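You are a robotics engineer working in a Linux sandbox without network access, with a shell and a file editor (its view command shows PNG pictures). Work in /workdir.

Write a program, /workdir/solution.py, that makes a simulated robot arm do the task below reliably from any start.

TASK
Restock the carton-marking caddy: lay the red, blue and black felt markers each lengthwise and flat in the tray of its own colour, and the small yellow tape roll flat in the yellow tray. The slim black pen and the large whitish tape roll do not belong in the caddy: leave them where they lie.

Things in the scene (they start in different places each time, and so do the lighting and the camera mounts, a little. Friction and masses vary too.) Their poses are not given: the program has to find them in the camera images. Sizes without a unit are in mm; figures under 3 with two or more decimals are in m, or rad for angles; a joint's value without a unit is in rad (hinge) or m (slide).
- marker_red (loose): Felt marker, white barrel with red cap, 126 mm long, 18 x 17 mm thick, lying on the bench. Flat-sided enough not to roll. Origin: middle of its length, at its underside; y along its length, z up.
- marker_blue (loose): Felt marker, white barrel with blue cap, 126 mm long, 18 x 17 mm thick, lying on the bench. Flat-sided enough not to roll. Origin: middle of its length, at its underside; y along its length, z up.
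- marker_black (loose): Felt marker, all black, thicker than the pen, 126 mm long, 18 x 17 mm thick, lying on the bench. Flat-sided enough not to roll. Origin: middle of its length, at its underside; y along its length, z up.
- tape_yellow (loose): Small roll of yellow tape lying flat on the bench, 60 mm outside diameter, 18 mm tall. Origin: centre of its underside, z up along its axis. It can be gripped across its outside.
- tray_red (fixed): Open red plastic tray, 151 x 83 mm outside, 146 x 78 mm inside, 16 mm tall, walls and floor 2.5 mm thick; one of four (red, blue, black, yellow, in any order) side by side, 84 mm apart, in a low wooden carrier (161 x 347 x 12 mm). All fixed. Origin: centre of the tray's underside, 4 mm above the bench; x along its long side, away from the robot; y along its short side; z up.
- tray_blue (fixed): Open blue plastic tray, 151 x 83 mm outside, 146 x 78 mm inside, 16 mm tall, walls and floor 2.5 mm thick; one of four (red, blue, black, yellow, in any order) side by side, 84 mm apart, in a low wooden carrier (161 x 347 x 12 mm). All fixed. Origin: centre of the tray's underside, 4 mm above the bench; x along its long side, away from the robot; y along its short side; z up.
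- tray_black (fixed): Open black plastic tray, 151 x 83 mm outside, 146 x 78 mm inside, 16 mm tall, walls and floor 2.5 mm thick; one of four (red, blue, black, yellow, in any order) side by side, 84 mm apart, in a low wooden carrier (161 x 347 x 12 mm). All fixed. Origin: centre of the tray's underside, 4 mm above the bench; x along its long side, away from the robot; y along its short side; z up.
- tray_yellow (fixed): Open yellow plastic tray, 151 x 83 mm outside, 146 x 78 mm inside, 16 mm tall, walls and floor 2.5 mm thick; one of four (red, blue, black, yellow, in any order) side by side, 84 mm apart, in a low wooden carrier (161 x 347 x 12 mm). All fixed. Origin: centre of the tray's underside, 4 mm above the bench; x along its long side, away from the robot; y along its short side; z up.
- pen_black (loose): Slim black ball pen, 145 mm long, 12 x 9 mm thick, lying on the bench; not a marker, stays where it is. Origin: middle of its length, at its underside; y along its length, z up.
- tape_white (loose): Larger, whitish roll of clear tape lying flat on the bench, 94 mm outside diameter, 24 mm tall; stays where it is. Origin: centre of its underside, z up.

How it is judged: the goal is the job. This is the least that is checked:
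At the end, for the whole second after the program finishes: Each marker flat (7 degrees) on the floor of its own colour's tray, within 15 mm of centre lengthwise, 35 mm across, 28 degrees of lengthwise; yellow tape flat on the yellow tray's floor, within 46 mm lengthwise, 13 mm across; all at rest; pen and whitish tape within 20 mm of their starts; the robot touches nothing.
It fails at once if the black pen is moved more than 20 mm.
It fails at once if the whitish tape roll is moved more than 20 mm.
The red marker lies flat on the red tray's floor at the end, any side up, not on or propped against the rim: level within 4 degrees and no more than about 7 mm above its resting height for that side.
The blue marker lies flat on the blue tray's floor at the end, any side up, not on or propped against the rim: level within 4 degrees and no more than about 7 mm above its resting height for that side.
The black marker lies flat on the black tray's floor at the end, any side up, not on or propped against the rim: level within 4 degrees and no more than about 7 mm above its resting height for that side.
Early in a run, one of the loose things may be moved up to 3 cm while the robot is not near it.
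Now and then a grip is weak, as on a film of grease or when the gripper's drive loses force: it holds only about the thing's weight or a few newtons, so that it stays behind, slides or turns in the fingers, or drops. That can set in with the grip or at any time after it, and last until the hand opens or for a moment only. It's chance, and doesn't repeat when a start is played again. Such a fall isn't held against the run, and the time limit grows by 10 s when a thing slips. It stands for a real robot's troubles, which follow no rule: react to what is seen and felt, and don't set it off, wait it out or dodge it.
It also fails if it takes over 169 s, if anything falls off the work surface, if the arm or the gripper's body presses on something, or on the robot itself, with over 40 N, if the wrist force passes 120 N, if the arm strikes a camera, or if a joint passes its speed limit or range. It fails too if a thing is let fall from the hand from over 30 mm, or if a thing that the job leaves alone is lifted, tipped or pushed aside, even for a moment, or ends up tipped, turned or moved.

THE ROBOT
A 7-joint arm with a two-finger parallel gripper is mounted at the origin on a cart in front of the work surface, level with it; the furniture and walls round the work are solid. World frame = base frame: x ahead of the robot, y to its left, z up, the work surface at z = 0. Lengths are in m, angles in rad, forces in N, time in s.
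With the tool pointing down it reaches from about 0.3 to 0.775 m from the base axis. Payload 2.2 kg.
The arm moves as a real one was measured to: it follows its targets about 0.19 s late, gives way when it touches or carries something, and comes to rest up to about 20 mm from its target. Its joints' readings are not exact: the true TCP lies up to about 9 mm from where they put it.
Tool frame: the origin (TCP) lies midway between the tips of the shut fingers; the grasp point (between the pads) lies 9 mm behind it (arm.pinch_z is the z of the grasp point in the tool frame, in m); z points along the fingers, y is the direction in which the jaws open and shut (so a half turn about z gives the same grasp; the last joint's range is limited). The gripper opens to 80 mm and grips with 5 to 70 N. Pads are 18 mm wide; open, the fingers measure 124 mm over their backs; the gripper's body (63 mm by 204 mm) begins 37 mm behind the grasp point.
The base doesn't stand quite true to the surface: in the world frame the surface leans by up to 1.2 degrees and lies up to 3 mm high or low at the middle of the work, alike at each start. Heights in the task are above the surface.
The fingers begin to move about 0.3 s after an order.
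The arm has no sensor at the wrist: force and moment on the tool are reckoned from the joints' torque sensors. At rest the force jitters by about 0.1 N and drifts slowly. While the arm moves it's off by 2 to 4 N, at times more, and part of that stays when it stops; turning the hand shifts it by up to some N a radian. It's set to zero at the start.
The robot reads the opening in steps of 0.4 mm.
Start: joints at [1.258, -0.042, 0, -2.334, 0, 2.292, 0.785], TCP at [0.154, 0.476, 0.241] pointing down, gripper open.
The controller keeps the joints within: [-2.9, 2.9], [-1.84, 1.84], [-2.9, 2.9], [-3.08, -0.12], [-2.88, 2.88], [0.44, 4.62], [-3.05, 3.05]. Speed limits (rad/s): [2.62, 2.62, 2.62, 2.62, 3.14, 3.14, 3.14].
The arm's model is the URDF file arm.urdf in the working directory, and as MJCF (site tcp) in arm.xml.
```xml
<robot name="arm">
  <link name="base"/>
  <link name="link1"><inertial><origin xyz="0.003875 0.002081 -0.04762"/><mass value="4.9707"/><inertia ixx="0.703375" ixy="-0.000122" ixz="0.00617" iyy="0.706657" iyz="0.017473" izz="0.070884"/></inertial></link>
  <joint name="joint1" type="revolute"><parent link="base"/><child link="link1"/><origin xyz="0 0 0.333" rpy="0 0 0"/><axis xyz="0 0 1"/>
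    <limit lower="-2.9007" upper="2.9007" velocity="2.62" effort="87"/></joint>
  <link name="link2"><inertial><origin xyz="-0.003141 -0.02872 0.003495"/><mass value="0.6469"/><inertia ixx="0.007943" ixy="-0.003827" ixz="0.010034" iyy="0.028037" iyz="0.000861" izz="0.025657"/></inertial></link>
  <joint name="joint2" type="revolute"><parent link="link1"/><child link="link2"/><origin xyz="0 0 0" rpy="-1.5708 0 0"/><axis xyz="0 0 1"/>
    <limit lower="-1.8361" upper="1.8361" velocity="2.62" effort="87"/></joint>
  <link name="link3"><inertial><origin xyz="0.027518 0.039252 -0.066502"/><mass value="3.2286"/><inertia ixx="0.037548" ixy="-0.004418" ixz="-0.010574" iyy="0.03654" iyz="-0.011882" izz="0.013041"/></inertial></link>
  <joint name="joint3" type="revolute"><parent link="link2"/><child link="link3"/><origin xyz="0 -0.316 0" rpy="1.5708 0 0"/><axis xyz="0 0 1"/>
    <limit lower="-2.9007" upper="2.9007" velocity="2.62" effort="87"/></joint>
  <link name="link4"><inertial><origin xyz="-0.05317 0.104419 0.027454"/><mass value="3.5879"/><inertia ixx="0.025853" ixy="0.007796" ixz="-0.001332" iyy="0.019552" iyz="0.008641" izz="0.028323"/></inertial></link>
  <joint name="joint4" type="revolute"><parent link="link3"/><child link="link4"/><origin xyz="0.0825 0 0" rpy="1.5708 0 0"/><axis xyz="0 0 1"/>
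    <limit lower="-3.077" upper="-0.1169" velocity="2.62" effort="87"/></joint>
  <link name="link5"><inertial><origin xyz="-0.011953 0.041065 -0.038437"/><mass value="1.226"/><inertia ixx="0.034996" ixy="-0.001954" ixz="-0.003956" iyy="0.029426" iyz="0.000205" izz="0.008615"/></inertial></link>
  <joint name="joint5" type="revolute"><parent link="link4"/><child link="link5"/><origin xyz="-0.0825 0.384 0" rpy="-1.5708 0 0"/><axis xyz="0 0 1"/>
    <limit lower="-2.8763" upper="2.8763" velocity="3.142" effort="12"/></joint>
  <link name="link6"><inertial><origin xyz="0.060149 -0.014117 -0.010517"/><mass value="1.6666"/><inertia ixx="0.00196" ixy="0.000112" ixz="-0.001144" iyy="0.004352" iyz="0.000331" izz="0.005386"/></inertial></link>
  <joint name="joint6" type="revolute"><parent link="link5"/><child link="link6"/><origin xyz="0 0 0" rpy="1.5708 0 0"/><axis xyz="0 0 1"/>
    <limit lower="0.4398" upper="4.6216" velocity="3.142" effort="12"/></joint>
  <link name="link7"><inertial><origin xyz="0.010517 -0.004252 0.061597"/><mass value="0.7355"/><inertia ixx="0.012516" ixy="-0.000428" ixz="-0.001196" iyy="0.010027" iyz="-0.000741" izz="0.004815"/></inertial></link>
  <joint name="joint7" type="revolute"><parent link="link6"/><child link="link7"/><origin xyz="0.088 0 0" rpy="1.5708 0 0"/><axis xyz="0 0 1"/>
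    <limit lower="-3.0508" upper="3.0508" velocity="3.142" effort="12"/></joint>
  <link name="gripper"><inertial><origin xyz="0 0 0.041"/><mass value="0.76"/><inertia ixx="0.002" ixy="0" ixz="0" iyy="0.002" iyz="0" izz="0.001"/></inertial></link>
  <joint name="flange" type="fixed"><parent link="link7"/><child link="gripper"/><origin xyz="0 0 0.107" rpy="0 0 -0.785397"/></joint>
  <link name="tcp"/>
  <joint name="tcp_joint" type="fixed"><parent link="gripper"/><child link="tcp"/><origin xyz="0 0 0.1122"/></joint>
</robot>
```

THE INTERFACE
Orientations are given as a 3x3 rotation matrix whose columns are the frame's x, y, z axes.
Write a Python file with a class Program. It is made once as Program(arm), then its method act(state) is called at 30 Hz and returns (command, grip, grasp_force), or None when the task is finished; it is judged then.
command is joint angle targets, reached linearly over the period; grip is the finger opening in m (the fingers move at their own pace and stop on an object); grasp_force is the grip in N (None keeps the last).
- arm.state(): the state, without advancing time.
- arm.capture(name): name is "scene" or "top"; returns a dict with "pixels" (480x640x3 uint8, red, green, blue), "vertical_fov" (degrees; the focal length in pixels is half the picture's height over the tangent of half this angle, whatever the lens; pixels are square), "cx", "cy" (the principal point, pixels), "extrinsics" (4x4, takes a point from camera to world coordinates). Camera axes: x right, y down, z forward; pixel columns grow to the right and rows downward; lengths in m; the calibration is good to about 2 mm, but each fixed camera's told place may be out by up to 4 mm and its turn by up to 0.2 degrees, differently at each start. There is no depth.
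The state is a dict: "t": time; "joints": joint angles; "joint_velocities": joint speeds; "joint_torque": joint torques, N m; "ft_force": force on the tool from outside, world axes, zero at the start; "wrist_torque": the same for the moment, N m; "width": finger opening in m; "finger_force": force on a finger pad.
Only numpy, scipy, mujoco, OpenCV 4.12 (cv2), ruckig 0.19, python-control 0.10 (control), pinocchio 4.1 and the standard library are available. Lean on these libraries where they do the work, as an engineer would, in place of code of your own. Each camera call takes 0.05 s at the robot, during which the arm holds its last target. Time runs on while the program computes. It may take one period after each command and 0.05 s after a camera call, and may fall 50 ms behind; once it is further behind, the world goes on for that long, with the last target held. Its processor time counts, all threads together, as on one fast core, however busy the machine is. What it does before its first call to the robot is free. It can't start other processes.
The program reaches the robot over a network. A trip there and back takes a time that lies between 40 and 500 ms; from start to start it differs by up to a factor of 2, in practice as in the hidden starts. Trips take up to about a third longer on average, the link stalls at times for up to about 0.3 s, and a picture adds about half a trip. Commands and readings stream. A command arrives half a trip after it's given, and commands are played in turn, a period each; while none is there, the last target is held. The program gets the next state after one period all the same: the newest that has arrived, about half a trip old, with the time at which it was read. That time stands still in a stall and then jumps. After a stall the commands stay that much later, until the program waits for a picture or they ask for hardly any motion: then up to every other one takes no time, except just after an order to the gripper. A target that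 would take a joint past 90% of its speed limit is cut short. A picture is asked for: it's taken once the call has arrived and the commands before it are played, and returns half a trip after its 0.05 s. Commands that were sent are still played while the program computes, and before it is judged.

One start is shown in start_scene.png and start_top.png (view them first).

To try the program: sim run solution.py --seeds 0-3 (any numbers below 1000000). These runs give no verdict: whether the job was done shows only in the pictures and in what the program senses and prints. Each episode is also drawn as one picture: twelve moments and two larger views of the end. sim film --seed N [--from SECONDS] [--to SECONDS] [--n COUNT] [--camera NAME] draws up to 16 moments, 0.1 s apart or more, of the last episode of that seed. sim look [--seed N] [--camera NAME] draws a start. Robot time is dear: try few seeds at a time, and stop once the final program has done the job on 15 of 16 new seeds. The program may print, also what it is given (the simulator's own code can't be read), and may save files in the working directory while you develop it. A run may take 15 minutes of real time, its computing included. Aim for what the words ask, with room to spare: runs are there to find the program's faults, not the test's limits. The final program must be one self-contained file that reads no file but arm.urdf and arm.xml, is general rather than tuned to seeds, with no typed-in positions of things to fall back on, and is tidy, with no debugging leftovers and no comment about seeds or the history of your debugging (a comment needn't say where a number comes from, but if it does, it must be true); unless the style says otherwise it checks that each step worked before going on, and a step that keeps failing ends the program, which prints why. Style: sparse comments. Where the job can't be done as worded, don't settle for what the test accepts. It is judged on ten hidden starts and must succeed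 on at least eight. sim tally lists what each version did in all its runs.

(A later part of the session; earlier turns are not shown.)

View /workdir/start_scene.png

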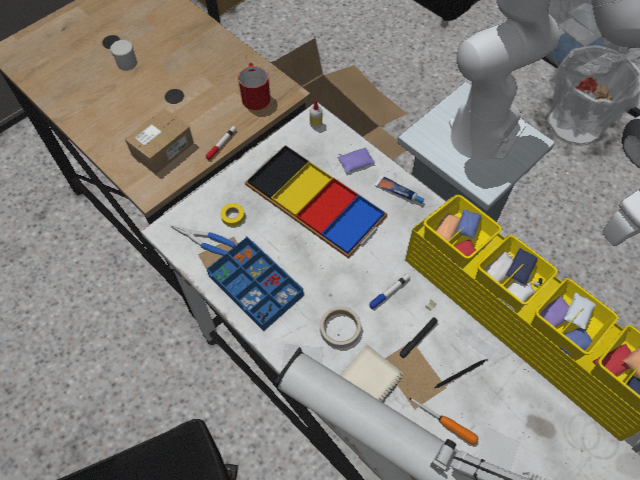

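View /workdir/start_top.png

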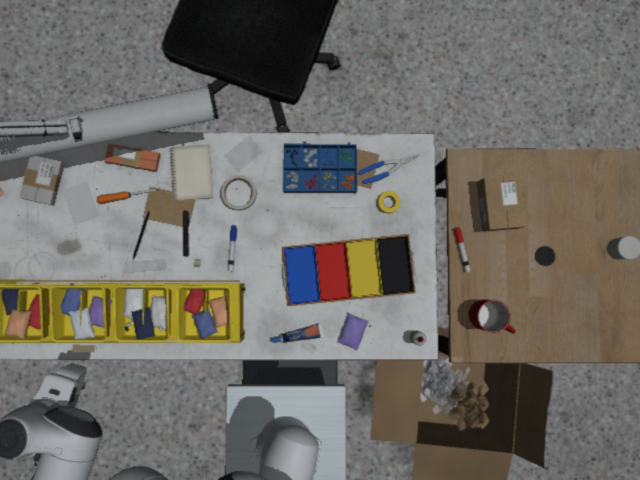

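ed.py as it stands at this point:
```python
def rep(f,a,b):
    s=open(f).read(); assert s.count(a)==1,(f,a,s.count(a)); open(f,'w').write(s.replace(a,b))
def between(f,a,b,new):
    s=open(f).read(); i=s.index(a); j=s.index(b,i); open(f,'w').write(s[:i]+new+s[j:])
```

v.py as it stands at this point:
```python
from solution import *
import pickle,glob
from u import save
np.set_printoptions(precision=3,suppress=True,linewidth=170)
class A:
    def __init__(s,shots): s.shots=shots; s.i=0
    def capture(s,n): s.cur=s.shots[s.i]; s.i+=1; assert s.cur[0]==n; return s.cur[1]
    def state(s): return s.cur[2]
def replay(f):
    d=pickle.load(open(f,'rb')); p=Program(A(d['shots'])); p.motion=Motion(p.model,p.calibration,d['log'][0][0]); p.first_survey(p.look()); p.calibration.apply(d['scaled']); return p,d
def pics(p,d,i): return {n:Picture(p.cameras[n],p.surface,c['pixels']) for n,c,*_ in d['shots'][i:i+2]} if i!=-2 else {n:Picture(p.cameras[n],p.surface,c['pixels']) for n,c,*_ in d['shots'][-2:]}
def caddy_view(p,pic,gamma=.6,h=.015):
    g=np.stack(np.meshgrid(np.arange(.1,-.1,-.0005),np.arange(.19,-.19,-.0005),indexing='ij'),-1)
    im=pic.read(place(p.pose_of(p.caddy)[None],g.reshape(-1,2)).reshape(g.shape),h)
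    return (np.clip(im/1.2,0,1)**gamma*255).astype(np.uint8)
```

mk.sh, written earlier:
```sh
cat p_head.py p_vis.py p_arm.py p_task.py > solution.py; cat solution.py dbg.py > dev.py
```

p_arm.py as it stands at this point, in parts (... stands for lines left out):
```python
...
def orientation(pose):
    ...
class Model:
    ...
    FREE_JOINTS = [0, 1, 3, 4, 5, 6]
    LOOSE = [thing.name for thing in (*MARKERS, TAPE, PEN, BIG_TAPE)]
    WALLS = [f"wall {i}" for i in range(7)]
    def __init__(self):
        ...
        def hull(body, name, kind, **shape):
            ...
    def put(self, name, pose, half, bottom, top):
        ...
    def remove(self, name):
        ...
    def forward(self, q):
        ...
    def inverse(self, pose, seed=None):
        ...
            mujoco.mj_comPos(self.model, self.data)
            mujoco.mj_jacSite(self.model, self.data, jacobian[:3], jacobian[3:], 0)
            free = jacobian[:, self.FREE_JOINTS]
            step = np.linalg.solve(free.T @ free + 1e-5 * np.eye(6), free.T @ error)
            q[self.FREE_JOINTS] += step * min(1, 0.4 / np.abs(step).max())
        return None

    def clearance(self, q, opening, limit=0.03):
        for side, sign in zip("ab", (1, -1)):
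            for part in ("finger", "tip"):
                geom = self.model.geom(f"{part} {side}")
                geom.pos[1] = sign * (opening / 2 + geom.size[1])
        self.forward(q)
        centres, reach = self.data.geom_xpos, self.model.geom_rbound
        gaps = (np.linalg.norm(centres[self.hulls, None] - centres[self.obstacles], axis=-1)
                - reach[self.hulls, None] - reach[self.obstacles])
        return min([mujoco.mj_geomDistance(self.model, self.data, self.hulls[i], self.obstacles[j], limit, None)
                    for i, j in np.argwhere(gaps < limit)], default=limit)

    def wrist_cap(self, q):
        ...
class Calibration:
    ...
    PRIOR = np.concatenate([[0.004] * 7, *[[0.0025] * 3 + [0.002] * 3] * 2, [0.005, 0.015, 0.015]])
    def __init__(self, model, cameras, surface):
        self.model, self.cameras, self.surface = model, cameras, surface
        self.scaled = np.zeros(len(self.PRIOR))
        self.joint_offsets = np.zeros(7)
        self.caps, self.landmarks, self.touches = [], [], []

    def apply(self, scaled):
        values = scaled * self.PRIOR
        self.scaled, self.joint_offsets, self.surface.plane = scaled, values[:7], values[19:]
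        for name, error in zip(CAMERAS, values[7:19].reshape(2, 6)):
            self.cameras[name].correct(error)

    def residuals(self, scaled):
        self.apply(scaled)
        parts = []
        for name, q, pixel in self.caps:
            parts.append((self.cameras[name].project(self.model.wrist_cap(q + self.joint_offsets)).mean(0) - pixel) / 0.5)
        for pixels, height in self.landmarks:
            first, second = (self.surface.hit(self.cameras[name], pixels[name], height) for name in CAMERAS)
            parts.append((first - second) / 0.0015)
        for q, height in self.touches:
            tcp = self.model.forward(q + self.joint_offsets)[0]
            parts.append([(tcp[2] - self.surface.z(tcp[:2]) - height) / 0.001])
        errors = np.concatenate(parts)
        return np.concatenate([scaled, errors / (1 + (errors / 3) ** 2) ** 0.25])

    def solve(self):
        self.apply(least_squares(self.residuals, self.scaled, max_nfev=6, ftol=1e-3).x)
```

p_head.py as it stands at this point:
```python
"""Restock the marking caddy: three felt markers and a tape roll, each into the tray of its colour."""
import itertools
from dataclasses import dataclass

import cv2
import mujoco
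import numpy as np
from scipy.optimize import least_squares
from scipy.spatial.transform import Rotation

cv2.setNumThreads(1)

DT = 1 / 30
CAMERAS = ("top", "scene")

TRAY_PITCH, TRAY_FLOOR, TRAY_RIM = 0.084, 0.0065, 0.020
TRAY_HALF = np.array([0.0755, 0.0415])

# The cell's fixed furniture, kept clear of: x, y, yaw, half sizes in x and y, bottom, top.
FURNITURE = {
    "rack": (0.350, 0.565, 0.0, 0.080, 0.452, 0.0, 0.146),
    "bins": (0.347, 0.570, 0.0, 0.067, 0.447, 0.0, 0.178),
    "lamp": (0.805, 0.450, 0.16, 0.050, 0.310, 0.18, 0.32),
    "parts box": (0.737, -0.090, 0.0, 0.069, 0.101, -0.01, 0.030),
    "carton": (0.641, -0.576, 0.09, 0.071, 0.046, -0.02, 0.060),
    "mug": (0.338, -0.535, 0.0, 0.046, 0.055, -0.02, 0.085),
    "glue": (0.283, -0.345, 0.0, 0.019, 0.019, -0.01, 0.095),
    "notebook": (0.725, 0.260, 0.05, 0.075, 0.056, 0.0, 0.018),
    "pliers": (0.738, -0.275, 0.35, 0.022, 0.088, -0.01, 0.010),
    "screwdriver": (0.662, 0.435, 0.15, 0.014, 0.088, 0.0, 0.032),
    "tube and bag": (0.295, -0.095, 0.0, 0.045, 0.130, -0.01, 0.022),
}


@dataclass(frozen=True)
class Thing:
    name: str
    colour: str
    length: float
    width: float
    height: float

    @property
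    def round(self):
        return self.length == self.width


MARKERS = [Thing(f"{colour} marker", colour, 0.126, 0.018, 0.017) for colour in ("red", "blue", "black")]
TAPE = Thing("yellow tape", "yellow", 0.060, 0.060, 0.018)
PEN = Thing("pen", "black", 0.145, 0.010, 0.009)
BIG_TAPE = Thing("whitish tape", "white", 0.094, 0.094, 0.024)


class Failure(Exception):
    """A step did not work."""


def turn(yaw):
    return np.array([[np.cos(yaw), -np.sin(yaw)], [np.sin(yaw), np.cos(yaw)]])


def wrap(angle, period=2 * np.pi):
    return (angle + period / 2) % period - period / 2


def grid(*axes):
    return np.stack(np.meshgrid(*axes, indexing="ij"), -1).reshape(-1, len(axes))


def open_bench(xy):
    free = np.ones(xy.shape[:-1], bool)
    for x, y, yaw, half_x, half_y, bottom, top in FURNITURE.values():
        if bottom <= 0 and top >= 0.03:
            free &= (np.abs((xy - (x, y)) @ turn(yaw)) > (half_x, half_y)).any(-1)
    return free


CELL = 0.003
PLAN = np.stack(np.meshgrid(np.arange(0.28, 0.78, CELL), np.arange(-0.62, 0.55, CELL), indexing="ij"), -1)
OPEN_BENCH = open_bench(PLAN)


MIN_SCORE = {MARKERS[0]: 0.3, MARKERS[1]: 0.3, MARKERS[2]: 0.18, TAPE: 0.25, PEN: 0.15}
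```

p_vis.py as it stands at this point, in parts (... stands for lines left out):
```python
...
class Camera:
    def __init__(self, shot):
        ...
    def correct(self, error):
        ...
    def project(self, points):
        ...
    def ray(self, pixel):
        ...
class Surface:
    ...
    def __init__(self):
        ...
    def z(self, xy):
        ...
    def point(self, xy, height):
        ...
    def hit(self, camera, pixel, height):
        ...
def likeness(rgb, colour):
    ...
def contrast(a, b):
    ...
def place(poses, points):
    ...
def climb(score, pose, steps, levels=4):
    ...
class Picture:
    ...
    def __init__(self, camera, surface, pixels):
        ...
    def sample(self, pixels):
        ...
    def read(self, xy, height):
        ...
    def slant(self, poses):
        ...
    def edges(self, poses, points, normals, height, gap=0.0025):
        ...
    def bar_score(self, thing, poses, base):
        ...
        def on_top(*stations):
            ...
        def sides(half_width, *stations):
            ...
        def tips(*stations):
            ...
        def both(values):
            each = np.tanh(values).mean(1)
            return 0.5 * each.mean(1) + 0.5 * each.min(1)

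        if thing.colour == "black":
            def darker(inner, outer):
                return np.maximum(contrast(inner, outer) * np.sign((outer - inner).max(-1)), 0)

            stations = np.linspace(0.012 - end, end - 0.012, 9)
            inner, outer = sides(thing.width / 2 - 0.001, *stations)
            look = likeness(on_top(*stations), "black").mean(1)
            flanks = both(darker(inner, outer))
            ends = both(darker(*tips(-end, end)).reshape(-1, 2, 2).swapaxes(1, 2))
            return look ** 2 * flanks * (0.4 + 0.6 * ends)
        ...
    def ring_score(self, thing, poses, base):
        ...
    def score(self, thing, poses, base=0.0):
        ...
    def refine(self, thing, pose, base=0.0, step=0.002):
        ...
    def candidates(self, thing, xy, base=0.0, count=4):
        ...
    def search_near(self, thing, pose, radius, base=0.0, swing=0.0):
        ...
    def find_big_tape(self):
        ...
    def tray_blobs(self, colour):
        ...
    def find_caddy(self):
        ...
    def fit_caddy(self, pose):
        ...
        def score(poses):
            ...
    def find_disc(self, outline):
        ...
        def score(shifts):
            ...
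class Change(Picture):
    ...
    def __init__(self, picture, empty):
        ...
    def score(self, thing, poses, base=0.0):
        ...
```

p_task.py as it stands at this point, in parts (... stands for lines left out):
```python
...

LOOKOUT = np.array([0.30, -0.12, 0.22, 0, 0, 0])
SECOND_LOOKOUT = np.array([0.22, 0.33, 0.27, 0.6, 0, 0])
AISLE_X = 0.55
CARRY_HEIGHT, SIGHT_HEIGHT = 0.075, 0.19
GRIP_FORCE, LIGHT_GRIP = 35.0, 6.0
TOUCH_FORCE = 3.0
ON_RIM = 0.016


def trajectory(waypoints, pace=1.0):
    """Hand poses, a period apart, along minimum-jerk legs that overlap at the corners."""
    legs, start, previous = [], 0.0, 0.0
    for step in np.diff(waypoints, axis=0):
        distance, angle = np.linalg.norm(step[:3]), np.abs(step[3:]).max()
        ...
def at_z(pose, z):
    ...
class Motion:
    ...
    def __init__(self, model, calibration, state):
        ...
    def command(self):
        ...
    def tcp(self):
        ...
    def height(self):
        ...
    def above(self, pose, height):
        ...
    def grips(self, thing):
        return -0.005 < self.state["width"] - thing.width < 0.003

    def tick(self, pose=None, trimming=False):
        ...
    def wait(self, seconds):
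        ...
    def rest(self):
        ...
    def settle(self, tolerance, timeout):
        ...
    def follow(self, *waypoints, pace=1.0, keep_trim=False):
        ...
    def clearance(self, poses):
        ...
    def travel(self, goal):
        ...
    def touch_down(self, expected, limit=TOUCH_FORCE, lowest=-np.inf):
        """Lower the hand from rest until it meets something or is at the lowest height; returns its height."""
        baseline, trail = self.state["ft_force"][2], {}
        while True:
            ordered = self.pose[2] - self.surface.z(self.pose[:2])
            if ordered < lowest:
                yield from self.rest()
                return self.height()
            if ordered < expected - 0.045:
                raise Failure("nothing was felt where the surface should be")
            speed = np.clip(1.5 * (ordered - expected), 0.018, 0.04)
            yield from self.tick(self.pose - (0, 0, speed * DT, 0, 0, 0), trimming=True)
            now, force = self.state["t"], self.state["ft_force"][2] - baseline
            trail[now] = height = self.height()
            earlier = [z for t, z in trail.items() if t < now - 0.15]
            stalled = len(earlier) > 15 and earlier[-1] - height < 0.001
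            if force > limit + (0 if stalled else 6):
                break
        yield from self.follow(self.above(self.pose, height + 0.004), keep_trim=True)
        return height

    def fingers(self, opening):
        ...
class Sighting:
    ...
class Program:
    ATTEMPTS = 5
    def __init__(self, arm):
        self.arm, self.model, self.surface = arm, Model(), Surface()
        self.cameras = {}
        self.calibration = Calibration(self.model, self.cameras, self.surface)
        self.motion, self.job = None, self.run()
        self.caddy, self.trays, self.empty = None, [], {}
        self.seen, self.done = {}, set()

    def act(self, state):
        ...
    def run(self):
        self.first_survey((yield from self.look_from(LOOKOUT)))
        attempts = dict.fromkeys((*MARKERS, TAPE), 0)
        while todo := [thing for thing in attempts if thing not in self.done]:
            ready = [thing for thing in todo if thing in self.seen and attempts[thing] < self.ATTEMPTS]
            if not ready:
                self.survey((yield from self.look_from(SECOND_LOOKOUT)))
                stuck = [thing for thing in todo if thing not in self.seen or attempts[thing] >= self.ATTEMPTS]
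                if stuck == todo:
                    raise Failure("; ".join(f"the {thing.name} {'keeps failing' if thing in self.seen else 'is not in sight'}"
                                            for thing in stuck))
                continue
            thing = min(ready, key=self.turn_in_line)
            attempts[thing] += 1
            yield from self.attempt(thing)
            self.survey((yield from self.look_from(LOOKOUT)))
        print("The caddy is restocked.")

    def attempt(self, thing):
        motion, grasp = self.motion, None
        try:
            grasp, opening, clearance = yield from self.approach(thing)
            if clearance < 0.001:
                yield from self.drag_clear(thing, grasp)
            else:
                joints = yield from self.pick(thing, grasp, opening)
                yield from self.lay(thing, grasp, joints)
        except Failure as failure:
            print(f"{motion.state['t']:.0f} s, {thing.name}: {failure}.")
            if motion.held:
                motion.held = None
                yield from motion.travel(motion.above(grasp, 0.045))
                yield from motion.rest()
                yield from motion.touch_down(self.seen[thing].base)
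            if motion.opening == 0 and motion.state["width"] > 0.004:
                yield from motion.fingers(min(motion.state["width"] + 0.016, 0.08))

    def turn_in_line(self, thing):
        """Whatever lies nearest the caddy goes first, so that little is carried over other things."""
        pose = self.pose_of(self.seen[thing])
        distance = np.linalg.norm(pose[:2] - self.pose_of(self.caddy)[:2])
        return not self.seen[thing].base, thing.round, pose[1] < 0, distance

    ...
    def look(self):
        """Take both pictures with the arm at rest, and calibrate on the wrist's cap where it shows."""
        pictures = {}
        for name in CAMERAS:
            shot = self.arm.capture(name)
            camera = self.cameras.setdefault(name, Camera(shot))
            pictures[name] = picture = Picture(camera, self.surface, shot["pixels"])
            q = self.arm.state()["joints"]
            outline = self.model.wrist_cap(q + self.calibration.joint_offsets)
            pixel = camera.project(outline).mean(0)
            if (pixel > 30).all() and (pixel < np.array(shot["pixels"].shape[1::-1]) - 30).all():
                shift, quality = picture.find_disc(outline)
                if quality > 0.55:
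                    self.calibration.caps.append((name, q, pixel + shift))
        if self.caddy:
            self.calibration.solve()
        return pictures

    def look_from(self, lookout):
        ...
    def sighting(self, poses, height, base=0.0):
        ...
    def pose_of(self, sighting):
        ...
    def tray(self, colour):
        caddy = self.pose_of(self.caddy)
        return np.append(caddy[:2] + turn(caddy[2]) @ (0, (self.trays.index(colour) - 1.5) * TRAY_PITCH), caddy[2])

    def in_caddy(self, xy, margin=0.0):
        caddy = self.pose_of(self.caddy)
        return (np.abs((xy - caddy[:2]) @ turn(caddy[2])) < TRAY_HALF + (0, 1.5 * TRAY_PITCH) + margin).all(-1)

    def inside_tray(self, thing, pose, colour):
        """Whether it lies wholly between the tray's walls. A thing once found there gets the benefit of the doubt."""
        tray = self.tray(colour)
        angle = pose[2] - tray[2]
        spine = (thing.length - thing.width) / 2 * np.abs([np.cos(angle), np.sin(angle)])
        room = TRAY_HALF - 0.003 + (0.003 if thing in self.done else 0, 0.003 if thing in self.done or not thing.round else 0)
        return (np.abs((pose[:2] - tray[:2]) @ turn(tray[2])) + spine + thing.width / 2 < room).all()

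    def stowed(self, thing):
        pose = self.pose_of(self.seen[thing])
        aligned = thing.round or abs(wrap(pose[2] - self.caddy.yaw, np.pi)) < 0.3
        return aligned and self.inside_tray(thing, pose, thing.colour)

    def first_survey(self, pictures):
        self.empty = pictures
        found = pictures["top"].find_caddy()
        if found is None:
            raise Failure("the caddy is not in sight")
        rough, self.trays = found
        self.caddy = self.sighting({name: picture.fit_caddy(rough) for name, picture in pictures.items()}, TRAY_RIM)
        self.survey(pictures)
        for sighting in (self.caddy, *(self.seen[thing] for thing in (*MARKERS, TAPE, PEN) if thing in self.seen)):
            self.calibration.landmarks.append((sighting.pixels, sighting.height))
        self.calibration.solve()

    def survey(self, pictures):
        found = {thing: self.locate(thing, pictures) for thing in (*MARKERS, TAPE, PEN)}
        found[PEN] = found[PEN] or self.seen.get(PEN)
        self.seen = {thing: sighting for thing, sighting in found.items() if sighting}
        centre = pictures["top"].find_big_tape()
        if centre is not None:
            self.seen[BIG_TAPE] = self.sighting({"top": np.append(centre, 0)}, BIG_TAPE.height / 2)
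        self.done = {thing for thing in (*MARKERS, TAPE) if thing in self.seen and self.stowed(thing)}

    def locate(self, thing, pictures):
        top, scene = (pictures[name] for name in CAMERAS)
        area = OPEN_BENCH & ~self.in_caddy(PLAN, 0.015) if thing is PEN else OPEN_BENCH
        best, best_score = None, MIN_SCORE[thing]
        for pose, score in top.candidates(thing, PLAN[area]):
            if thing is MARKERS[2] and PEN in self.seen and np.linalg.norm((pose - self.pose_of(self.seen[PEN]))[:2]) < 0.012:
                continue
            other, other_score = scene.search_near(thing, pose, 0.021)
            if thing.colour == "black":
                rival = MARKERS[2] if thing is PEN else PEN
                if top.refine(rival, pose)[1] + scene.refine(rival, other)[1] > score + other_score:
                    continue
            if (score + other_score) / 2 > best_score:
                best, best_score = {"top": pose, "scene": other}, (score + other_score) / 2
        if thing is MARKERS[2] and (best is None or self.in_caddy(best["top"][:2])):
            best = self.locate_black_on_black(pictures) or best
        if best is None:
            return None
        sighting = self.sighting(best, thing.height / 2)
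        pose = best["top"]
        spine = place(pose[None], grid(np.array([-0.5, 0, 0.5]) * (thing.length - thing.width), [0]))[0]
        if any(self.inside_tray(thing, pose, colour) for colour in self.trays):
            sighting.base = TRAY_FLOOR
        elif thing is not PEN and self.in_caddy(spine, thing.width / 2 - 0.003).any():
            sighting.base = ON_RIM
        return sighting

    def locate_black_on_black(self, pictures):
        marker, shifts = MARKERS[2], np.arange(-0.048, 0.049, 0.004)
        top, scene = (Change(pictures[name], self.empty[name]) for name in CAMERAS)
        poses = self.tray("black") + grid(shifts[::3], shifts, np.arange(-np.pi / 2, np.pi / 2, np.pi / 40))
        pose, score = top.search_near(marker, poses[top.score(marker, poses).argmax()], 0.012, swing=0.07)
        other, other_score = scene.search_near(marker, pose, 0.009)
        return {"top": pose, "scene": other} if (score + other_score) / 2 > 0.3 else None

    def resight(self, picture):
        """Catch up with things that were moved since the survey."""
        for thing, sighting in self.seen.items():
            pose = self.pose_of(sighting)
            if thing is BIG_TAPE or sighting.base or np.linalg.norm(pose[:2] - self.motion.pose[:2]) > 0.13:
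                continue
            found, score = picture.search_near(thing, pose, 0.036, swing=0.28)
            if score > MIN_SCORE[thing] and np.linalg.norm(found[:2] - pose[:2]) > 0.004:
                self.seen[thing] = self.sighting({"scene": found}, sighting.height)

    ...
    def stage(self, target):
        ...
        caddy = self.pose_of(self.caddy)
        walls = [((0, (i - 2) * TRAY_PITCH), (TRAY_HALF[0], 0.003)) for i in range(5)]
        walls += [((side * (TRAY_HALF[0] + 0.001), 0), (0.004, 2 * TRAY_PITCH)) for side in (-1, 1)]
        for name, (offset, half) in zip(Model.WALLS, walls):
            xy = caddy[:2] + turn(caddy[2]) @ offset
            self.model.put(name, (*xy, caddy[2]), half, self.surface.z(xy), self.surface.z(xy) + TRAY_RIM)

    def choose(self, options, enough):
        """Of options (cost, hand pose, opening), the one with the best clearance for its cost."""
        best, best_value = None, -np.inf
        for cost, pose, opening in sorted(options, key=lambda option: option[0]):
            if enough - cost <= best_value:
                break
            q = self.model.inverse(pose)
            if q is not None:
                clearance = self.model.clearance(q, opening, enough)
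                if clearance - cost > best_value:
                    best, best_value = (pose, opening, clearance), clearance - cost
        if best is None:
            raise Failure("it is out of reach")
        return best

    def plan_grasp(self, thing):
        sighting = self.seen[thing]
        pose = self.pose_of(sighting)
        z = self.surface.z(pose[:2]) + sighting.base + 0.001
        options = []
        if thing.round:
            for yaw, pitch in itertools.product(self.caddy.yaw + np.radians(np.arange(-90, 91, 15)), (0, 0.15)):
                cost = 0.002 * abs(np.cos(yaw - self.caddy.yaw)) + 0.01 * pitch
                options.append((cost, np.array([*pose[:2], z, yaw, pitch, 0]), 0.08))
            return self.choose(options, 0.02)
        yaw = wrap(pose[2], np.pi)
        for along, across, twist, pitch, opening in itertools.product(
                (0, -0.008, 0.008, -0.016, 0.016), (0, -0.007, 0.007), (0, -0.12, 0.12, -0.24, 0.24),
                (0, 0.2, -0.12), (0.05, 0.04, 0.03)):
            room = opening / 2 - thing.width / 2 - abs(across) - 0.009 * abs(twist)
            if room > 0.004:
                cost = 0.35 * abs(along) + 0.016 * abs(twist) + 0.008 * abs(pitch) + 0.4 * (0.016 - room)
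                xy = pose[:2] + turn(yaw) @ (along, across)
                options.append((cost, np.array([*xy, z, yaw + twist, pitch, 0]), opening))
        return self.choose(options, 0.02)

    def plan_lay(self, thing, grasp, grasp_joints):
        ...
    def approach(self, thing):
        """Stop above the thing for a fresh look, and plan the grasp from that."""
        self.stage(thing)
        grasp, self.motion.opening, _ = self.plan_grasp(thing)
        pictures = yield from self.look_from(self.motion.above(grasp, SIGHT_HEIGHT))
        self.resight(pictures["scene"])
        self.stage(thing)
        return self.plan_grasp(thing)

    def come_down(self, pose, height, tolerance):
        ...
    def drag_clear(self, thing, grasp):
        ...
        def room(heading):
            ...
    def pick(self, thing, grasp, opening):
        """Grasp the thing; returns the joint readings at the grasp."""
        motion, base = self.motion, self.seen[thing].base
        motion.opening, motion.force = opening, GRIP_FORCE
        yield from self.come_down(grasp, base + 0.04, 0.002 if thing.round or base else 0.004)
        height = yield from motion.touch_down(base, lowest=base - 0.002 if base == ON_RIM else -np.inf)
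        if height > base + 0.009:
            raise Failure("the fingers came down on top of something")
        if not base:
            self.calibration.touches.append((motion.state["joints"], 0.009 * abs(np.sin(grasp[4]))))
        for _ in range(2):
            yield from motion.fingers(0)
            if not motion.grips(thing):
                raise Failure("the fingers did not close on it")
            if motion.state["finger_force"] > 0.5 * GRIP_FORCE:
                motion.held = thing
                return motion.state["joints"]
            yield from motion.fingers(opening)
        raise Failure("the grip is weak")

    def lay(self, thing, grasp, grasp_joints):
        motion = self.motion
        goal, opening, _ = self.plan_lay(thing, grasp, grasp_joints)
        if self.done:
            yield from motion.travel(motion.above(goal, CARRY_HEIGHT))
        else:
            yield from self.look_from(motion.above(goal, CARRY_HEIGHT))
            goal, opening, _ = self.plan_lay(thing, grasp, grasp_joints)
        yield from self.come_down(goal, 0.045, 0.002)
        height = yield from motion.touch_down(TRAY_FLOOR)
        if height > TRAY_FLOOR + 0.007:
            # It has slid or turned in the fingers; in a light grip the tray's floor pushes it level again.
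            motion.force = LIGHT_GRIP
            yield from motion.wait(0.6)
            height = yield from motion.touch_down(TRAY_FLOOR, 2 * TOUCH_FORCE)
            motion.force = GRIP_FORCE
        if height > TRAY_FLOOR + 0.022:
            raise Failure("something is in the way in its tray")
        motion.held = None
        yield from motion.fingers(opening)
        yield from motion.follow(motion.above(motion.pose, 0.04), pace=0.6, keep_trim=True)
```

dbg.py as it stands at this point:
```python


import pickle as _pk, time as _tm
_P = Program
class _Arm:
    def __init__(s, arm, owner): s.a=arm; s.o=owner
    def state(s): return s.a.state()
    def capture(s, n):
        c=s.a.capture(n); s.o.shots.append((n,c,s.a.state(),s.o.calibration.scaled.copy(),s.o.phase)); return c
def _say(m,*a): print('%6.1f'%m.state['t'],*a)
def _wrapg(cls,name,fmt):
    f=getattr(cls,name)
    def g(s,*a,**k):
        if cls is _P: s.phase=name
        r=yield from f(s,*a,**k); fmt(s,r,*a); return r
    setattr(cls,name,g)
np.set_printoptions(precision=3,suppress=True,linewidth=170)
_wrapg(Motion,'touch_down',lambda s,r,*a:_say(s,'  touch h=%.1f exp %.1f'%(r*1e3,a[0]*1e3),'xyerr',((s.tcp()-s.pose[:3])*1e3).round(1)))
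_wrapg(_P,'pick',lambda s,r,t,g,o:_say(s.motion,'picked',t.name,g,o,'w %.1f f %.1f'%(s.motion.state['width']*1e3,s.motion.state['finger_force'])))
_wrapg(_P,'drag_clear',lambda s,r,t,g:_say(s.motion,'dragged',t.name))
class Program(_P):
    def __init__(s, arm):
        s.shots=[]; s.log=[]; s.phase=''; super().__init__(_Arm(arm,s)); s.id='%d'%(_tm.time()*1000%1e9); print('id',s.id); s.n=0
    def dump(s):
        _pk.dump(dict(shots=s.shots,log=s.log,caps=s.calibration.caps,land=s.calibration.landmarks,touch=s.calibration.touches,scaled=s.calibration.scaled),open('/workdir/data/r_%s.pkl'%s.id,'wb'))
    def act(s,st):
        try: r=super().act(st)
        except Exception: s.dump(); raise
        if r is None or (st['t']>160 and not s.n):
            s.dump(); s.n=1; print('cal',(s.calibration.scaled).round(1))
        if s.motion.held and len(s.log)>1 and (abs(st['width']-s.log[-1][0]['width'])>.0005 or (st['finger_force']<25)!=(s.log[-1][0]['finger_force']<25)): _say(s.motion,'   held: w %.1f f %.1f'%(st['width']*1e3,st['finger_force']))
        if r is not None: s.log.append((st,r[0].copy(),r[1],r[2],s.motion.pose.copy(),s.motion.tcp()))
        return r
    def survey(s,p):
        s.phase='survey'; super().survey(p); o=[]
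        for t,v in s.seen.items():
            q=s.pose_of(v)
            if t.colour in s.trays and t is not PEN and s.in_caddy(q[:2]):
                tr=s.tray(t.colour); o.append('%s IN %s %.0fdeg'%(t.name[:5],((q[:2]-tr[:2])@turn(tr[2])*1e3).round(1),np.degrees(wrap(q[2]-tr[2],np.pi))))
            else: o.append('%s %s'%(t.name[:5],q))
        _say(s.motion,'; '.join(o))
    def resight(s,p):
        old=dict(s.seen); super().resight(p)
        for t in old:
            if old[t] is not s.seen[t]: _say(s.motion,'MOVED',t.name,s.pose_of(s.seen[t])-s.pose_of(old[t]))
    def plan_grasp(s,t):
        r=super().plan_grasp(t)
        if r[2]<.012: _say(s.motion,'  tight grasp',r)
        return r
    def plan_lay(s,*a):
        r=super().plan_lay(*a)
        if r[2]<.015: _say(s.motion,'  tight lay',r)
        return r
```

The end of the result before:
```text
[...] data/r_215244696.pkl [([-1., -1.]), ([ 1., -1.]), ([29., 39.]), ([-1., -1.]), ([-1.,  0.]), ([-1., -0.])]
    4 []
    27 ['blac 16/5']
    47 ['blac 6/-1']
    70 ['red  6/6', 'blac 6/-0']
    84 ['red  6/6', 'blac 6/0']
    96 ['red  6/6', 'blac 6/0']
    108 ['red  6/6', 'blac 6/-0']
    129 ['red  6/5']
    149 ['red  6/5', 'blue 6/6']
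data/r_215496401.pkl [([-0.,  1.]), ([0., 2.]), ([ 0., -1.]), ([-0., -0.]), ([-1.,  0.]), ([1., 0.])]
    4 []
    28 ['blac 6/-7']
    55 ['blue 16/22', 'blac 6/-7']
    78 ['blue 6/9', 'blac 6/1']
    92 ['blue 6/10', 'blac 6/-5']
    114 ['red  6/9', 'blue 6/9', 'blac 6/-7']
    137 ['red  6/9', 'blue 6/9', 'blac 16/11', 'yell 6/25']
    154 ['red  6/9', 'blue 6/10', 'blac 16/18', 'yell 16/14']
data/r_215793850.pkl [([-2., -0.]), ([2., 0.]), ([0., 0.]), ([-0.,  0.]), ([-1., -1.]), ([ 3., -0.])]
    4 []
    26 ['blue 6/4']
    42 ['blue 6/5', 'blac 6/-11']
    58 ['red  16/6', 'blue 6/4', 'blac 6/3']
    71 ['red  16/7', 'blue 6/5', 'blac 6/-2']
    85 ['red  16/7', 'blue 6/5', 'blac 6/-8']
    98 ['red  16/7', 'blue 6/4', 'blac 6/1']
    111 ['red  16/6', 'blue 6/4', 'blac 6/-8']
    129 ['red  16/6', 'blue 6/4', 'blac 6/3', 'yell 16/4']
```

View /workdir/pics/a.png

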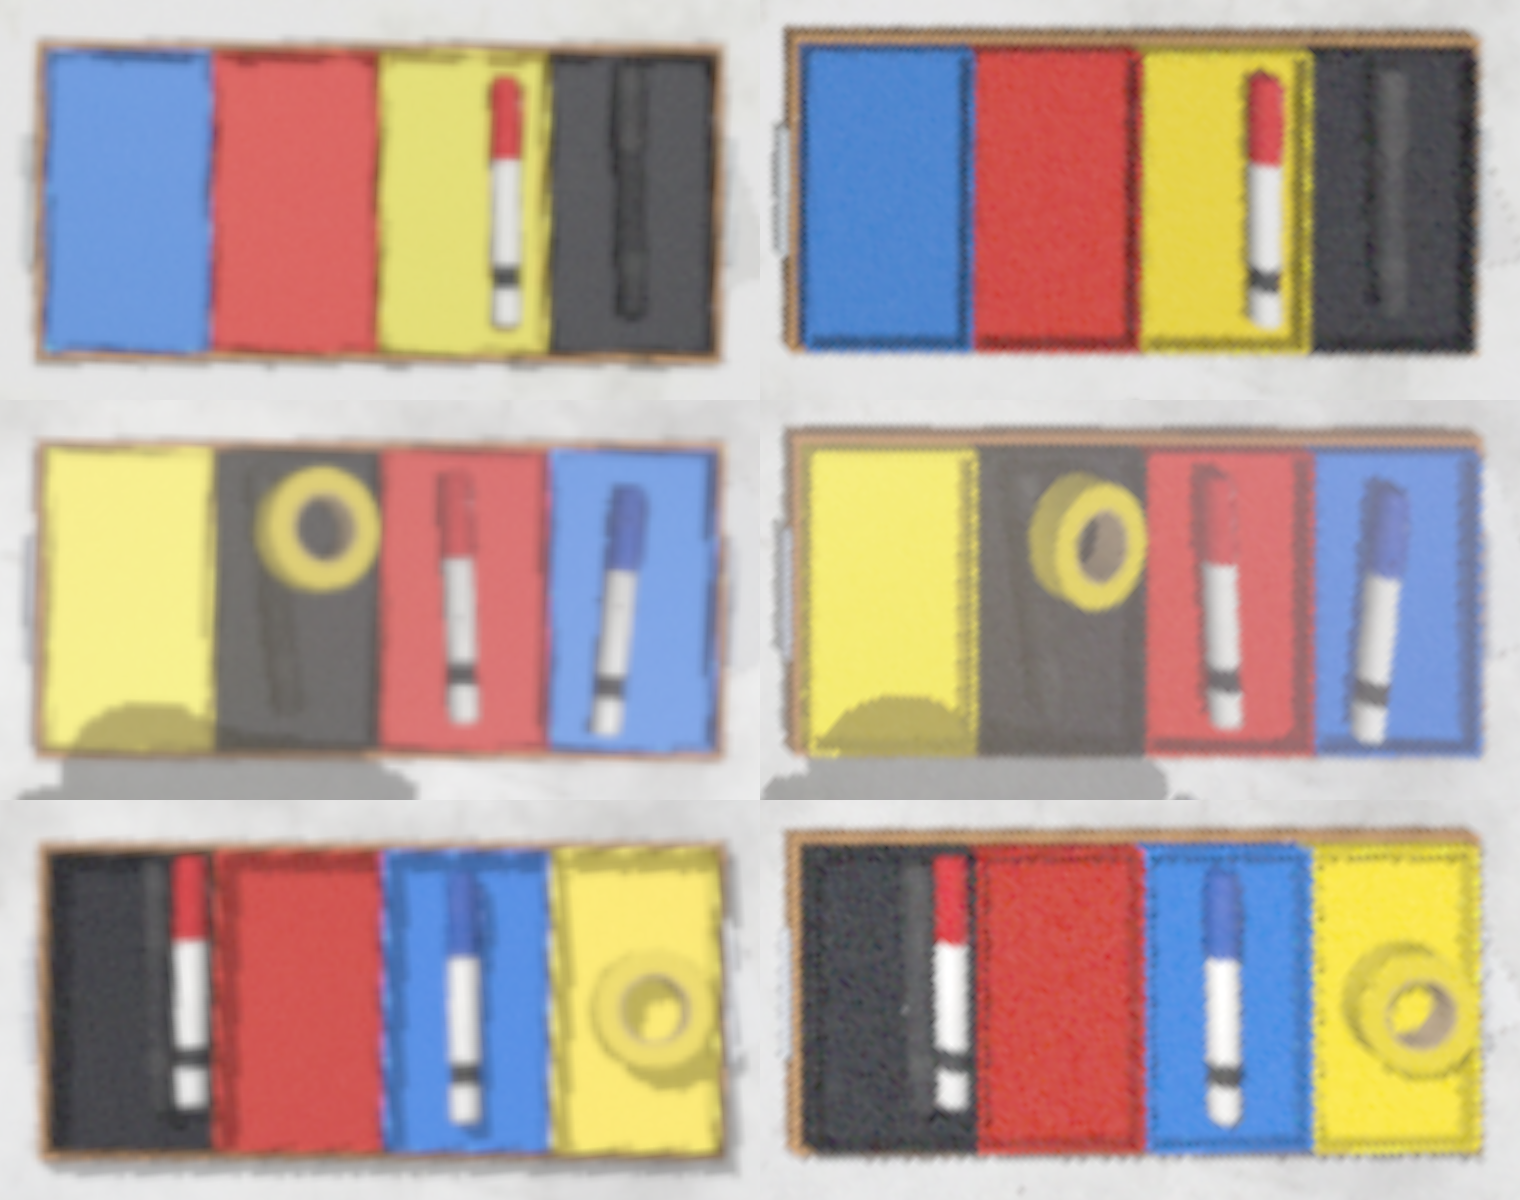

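```bash
cd /workdir; python3 - <<'E'
from ed import *
T='p_task.py';A='p_arm.py'
rep(A,'''    def clearance(self, q, opening, limit=0.03):
        for side, sign in zip("ab", (1, -1)):
            for part in ("finger", "tip"):
                geom = self.model.geom(f"{part} {side}")
                geom.pos[1] = sign * (opening / 2 + geom.size[1])
''','''    def clearance(self, q, opening, stroke=0.0, limit=0.03):
        """Least distance to any obstacle, with all that the fingers sweep as they close by stroke."""
        for side, sign in zip("ab", (1, -1)):
            for part, thickness in (("finger", 0.022), ("tip", 0.012)):
                geom = self.model.geom(f"{part} {side}")
                geom.size[1] = (thickness + stroke / 2) / 2
                geom.pos[1] = sign * (opening / 2 + thickness - geom.size[1])
                geom.rbound[:] = np.linalg.norm(geom.size)
''')
rep(A,'self.caps, self.landmarks, self.touches = [], [], []','self.caps, self.touches, self.landmarks = [], [], {}')
rep(A,'''        for pixels, height in self.landmarks:
            first, second = (self.surface.hit(self.cameras[name], pixels[name], height) for name in CAMERAS)
            parts.append((first - second) / 0.0015)
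''','''        parts += [self.disparity(sighting.pixels, sighting.height) / 0.0015 for sighting in self.landmarks.values()]
''')
rep(A,'''    def residuals(self''','''    def disparity(self, pixels, height):
        """How far apart the two cameras put a point that is taken to be at a height."""
        first, second = (self.surface.hit(self.cameras[name], pixels[name], height) for name in CAMERAS)
        return first - second

    def stereo_height(self, pixels):
        low, high = self.disparity(pixels, 0.0), self.disparity(pixels, 0.03)
        return 0.03 * low @ (low - high) / np.sum((low - high) ** 2)

    def residuals(self''')
rep(A,'''max_nfev=6, ftol=1e-3).x)
''','''max_nfev=6, ftol=1e-3).x)
        misfits = {key: np.linalg.norm(self.disparity(mark.pixels, mark.height)) for key, mark in self.landmarks.items()}
        if len(misfits) > 2 and max(misfits.values()) > 0.004:
            del self.landmarks[max(misfits, key=misfits.get)]
            self.solve()
''')
rep('p_head.py','''    free = np.ones(xy.shape[:-1], bool)
''','''    free = np.abs(xy[..., 1] - TABLE_GAP_Y) > 0.02
''')
rep('p_head.py','''}


@dataclass(frozen''','''}
TABLE_GAP_Y = -0.425


@dataclass(frozen''')
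rep('p_vis.py','(0.4 + 0.6 * ends)','(0.2 + 0.9 * ends)')
rep(T,'ON_RIM = 0.016\n','')
rep(T,'''        self.survey(pictures)
        for sighting in (self.caddy, *(self.seen[thing] for thing in (*MARKERS, TAPE, PEN) if thing in self.seen)):
            self.calibration.landmarks.append((sighting.pixels, sighting.height))
        self.calibration.solve()
''','''        self.calibration.landmarks["caddy"] = self.caddy
        self.survey(pictures)
''')
rep(T,'''        centre = pictures["top"].find_big_tape()
''','''        self.calibration.landmarks.update({thing: sighting for thing, sighting in found.items()
                                           if sighting and not sighting.base and thing is not PEN})
        self.calibration.solve()
        centre = pictures["top"].find_big_tape()
''')
rep(T,'''        if self.caddy:
            self.calibration.solve()
        return pictures''','''        return pictures''')
rep(T,'''        pictures = yield from self.look_from(self.motion.above(grasp, SIGHT_HEIGHT))
        self.resight(pictures["scene"])
''','''        if self.attempts[thing] > 1:
            yield from self.motion.travel(self.motion.above(grasp, CARRY_HEIGHT))
        else:
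            pictures = yield from self.look_from(self.motion.above(grasp, SIGHT_HEIGHT))
            self.calibration.solve()
            self.resight(pictures["scene"])
''')
rep(T,'"""Stop above the thing for a fresh look, and plan the grasp from that."""','"""Go above the thing, the first time with a fresh look from there, and plan the grasp."""')
rep(T,'''            yield from self.look_from(motion.above(goal, CARRY_HEIGHT))
''','''            yield from self.look_from(motion.above(goal, CARRY_HEIGHT))
            self.calibration.solve()
''')
between(T,'    def inside_tray(','    def first_survey','''    def inside_tray(self, thing, pose, colour, slack):
        tray = self.tray(colour)
        angle = pose[2] - tray[2]
        extent = (thing.length - thing.width) / 2 * np.abs([np.cos(angle), np.sin(angle)]) + thing.width / 2
        return (np.abs((pose[:2] - tray[:2]) @ turn(tray[2])) + extent < TRAY_HALF - TRAY_WALL + slack).all()

    def stowed(self, thing):
        pose = self.pose_of(self.seen[thing])
        aligned = thing.round or abs(wrap(pose[2] - self.caddy.yaw, np.pi)) < 0.35
        return aligned and self.seen[thing].base == TRAY_FLOOR and self.inside_tray(thing, pose, thing.colour, 0.005)

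''')
rep('p_head.py','TRAY_PITCH, TRAY_FLOOR, TRAY_RIM = 0.084, 0.0065, 0.020','TRAY_PITCH, TRAY_WALL, TRAY_FLOOR, TRAY_RIM = 0.084, 0.0025, 0.0065, 0.020')
between(T,'    def locate(self','    def locate_black_on_black','''    def locate(self, thing, pictures):
        top, scene = (pictures[name] for name in CAMERAS)
        area = OPEN_BENCH & ~self.in_caddy(PLAN, 0.015) if thing is PEN else OPEN_BENCH
        best, best_score = None, MIN_SCORE[thing]
        for pose, score in top.candidates(thing, PLAN[area]):
            if self.seen and not self.near_last(thing, pose, 0.045) and self.empty["top"].refine(thing, pose)[1] > 0.7 * score:
                continue  # a look-alike that was there from the start
            other, other_score = scene.search_near(thing, pose, 0.021)
            if thing.colour == "black":
                rival = MARKERS[2] if thing is PEN else PEN
                if top.refine(rival, pose)[1] + scene.refine(rival, other)[1] > score + other_score:
                    continue
                if rival is PEN and self.near_last(PEN, pose, 0.012):
                    continue
            if (score + other_score) / 2 > best_score:
                best, best_score = {"top": pose, "scene": other}, (score + other_score) / 2
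        if thing is MARKERS[2] and self.attempts[thing] and best_score < 0.3:
            if poses := self.locate_black_on_black(pictures):
                # Too faint to measure its height: unless clear of the walls or stowed before, it may be propped.
                return self.seat(thing, self.sighting(poses, thing.height / 2), TRAY_FLOOR if thing in self.done else 0.015)
        if best is None:
            return None
        sighting = self.sighting(best, thing.height / 2)
        return self.seat(thing, sighting, self.calibration.stereo_height(sighting.pixels) - sighting.height)

    def near_last(self, thing, pose, distance):
        return thing in self.seen and np.linalg.norm((pose - self.pose_of(self.seen[thing]))[:2]) < distance

    def seat(self, thing, sighting, measured):
        """Decide from its place and measured underside whether it is on the bench, a tray's floor, or propped up."""
        sighting.base = TRAY_FLOOR
        pose = self.pose_of(sighting)
        slack = 0.003 if measured < TRAY_FLOOR + 0.006 else -0.001
        if measured > TRAY_RIM or not any(self.inside_tray(thing, pose, colour, slack) for colour in self.trays):
            spine = place(pose[None], grid(np.array([-0.5, 0, 0.5]) * (thing.length - thing.width), [0]))[0]
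            propped = thing is not PEN and self.in_caddy(spine, thing.width / 2).any() and measured > 0.006
            sighting.base = np.clip(measured, 0.01, 0.025) if propped or self.in_caddy(pose[:2]) else 0.0
        return sighting

''')
between(T,'        attempts = dict.fromkeys','    def attempt(','''        while todo := [thing for thing in self.attempts if thing not in self.done]:
            if not self.ready():
                self.survey((yield from self.look_from(SECOND_LOOKOUT)))
                if len(self.done) < len(self.attempts) and not self.ready():
                    raise Failure("; ".join(f"the {thing.name} {'keeps failing' if thing in self.seen else 'is not in sight'}"
                                            for thing in todo if thing not in self.done))
                continue
            thing = min(self.ready(), key=self.turn_in_line)
            self.attempts[thing] += 1
            yield from self.attempt(thing)
            self.survey((yield from self.look_from(LOOKOUT)))
        print("The caddy is restocked.")

    def ready(self):
        return [thing for thing, count in self.attempts.items()
                if thing in self.seen and thing not in self.done and count < self.ATTEMPTS]

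''')
rep(T,'''        self.seen, self.done = {}, set()''','''        self.seen, self.done, self.once_done = {}, set(), set()
        self.attempts = dict.fromkeys((*MARKERS, TAPE), 0)''')
rep(T,'''and self.stowed(thing)}
''','''and self.stowed(thing)}
        self.once_done |= self.done
''')
rep(T,'''"""Whatever lies nearest the caddy goes first, so that little is carried over other things."""''','''"""Strays in the caddy go first, then whatever is nearest, so that little is carried over other things."""''')
rep(T,'''        return not self.seen[thing].base, thing.round''','''        return self.attempts[thing] >= 4, not self.seen[thing].base, thing in self.once_done, thing.round''')
rep(T,'''    def choose(self, options, enough):''','''    def choose(self, options, enough, closed=0.08):''')
rep(T,'self.model.clearance(q, opening, enough)','self.model.clearance(q, opening, max(opening - closed, 0), enough)')
between(T,'        z = self.surface.z(pose[:2]) + sighting.base + 0.001\n','    def plan_lay','''        levels = [(0, sighting.base + 0.001)]
        if sighting.base > TRAY_FLOOR:
            levels = [(0, sighting.base - 0.002)] + [(0.003, TRAY_RIM + 0.003)] * int(sighting.base > 0.016)
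        options = []
        if thing.round:
            for yaw, pitch, opening in itertools.product(
                    self.caddy.yaw + np.radians(np.arange(-90, 91, 15)), (0, 0.15), (0.08, 0.07)):
                cost = 0.002 * abs(np.cos(yaw - self.caddy.yaw)) + 0.01 * pitch + 0.6 * (0.08 - opening)
                options.append((cost, pose[:2], yaw, pitch, opening))
        else:
            yaw = wrap(pose[2], np.pi)
            for along, across, twist, pitch, opening in itertools.product(
                    (0, -0.008, 0.008, -0.016, 0.016), (0, -0.007, 0.007), (0, -0.12, 0.12, -0.24, 0.24),
                    (0, 0.2, -0.12), (0.05, 0.04, 0.03)):
                room = opening / 2 - thing.width / 2 - abs(across) - 0.009 * abs(twist)
                if room > 0.004:
                    cost = 0.35 * abs(along) + 0.016 * abs(twist) + 0.008 * abs(pitch) + 0.4 * (0.016 - room)
                    options.append((cost, pose[:2] + turn(yaw) @ (along, across), yaw + twist, pitch, opening))
        return self.choose([(cost + extra, np.array([*xy, self.surface.z(xy) + level, yaw, pitch, 0]), opening)
                            for cost, xy, yaw, pitch, opening in options for extra, level in levels], 0.02, thing.width)

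''')
rep(T,'''lowest=base - 0.002 if base == ON_RIM else -np.inf)''','''lowest=grasp[2] if base > TRAY_FLOOR else -np.inf)''')
rep(T,'if ordered < lowest:','if self.pose[2] < lowest:')
rep(T,"is at the lowest height; returns its height.","is down at z = lowest; returns its height.")
rep(T,'thing.width < 0.003','thing.width < 0.0015')
rep(T,'if clearance < 0.001:','if clearance < 0.0015:')
rep('dbg.py',"abs(st['width']-s.log[-1][0]['width'])>.0005 or ","")
rep('dbg.py',"land=s.calibration.landmarks,","")
rep('dbg.py',"o.append('%s IN %s %.0fdeg'%(t.name[:5],","o.append('%s IN(%.0f) %s %.0fdeg'%(t.name[:5],v.base*1e3,")
E
sh mk.sh; cat > t5.py <<'E'
from v import *
import time
# replay all surveys in order, as the program would see them
for f in sorted(glob.glob('data/r_*'))[int(__import__('sys').argv[1]):]:
    d=pickle.load(open(f,'rb')); p=Program(A(d['shots'])); p.motion=Motion(p.model,p.calibration,d['log'][0][0]); p.first_survey(p.look()); p.calibration.touches=d['touch'][:1]; print(f,p.surface.plane*1e3,len(p.calibration.landmarks))
    p.attempts[MARKERS[2]]=1
    while p.arm.i<len(d['shots']):
        P=p.look(); st=p.arm.state()
        if np.linalg.norm(p.model.forward(st['joints'])[0]-LOOKOUT[:3])>.04: continue
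        t0=time.time();p.survey(P);o=[];t0=time.time()-t0
        for t in (*MARKERS,TAPE):
            if t in p.done: o.append('done')
            elif t not in p.seen: o.append('MISSING')
            elif not p.seen[t].base: o.append('(%.2f %.2f)'%tuple(p.pose_of(p.seen[t])[:2]))
            else: p.stage(t); t1=time.time(); g=p.plan_grasp(t); o.append('base %.0f op %.2f cl %.1f z %.0f [%.1fs]'%(p.seen[t].base*1e3,g[1],g[2]*1e3,(g[0][2]-p.surface.z(g[0][:2]))*1e3,time.time()-t1))
        print('   %3.0f %.1f'%(st['t'],t0),' | '.join(o),PEN in p.seen,BIG_TAPE in p.seen)
E
python3 t5.py 3
```

```text
data/r_214643802.pkl [-1.269  1.822 16.215] 5
    26 0.5 base 18 op 0.03 cl 9.3 z 16 [0.2s] | (0.53 -0.48) | (0.55 0.39) | (0.64 -0.28) True True
    47 0.5 done | (0.53 -0.48) | (0.55 0.39) | (0.64 -0.28) True True
    71 1.0 done | (0.53 -0.48) | done | (0.64 -0.28) True True
    94 0.9 done | done | done | (0.64 -0.28) True True
   110 0.9 done | done | done | (0.64 -0.28) True True
   131 1.0 done | done | done | (0.64 -0.28) True True
   154 0.9 done | done | done | done True True
data/r_214643808.pkl [-1.626  0.626 16.285] 5
    23 1.1 (0.51 0.40) | (0.52 -0.49) | done | (0.64 -0.27) True True
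    45 1.1 done | (0.52 -0.49) | done | (0.64 -0.27) True True
    67 1.0 done | done | done | (0.64 -0.27) True True
    89 1.1 done | done | done | done True True
data/r_214643852.pkl [-0.647 -2.881 18.503] 5
    24 0.6 done | (0.57 0.23) | (0.52 -0.48) | (0.67 0.10) True True
    46 0.6 done | done | (0.52 -0.48) | (0.67 0.10) True True
    70 1.0 done | done | done | (0.67 0.10) True True
    94 0.9 done | done | done | done True True
data/r_214643936.pkl [ 0.093 -1.509 20.307] 5
    22 0.5 (0.51 -0.47) | done | (0.56 0.25) | (0.64 -0.29) True True
    44 0.9 (0.51 -0.47) | done | done | (0.64 -0.29) True True
    66 0.8 done | done | done | (0.64 -0.29) True True
    87 0.9 done | done | done | done True True
data/r_214765606.pkl [ 0.266 -0.948 15.769] 5
    24 0.6 (0.52 0.36) | done | (0.56 0.27) | (0.67 -0.26) True True
    50 1.0 (0.52 0.36) | done | done | (0.67 -0.26) True True
    74 0.9 done | done | done | (0.67 -0.26) True True
    98 0.9 done | done | done | done True True
data/r_214779271.pkl [-2.496  2.663 16.292] 5
    24 0.6 done | (0.51 -0.48) | (0.53 0.36) | (0.68 0.12) True True
    40 0.5 done | (0.51 -0.48) | (0.54 0.36) | (0.68 0.12) True True
    64 0.9 done | (0.51 -0.48) | done | (0.68 0.12) True True
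    86 1.0 done | done | done | (0.68 0.12) True True
   110 0.9 done | done | done | done True True
data/r_215244696.pkl [ 0.338 -0.412 19.5  ] 4
    27 0.9 (0.56 0.40) | (0.49 -0.47) | base 15 op 0.03 cl 4.9 z 13 [0.1s] | (0.64 -0.28) True True
    47 0.9 (0.56 0.40) | (0.49 -0.47) | done | (0.64 -0.28) True True
    71 0.8 base 6 op 0.05 cl -8.4 z 8 [0.1s] | (0.49 -0.47) | done | (0.64 -0.28) True True
    84 1.0 base 6 op 0.04 cl 0.8 z 8 [0.1s] | (0.49 -0.47) | done | (0.64 -0.28) True True
    96 0.9 base 6 op 0.04 cl 1.5 z 8 [0.1s] | (0.49 -0.47) | done | (0.64 -0.28) True True
   109 1.0 base 6 op 0.04 cl 1.3 z 8 [0.1s] | (0.49 -0.47) | done | (0.64 -0.28) True True
   129 0.9 done | (0.49 -0.47) | done | (0.64 -0.28) True True
   150 1.0 done | done | done | (0.64 -0.28) True True
data/r_215496401.pkl [-2.225  2.34  14.146] 5
    29 0.9 (0.51 -0.48) | (0.56 0.39) | done | (0.63 -0.26) True True
    55 1.0 (0.51 -0.48) | base 19 op 0.05 cl 17.1 z 17 [0.2s] | done | (0.63 -0.26) True True
    79 0.9 (0.51 -0.48) | done | done | (0.63 -0.26) True True
    93 0.8 (0.51 -0.48) | done | done | (0.63 -0.27) True True
   114 1.0 done | done | done | (0.63 -0.27) True True
   138 0.9 done | done | base 10 op 0.04 cl -8.5 z 8 [0.1s] | base 24 op 0.08 cl 2.8 z 22 [0.0s] True True
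   155 0.9 done | done | base 15 op 0.05 cl -9.2 z 13 [0.1s] | base 13 op 0.08 cl -4.3 z 11 [0.0s] True True
data/r_215793850.pkl [ 0.45  -0.339 17.135] 5
    26 0.5 (0.54 0.36) | done | (0.55 0.27) | (0.66 0.10) True True
    43 0.9 (0.54 0.36) | done | done | (0.66 0.10) True True
    59 0.8 base 6 op 0.05 cl -7.3 z 8 [0.1s] | done | done | (0.66 0.10) True True
    71 0.9 base 6 op 0.05 cl -5.6 z 8 [0.1s] | done | done | (0.66 0.10) True True
    85 0.8 base 6 op 0.05 cl -5.4 z 8 [0.1s] | done | done | (0.66 0.10) True True
    98 0.9 base 6 op 0.05 cl -5.4 z 8 [0.1s] | done | done | (0.66 0.10) True True
   112 0.8 base 6 op 0.05 cl -5.5 z 8 [0.1s] | done | done | (0.66 0.10) True True
   129 0.9 base 6 op 0.05 cl -5.5 z 8 [0.1s] | done | done | done True True
```

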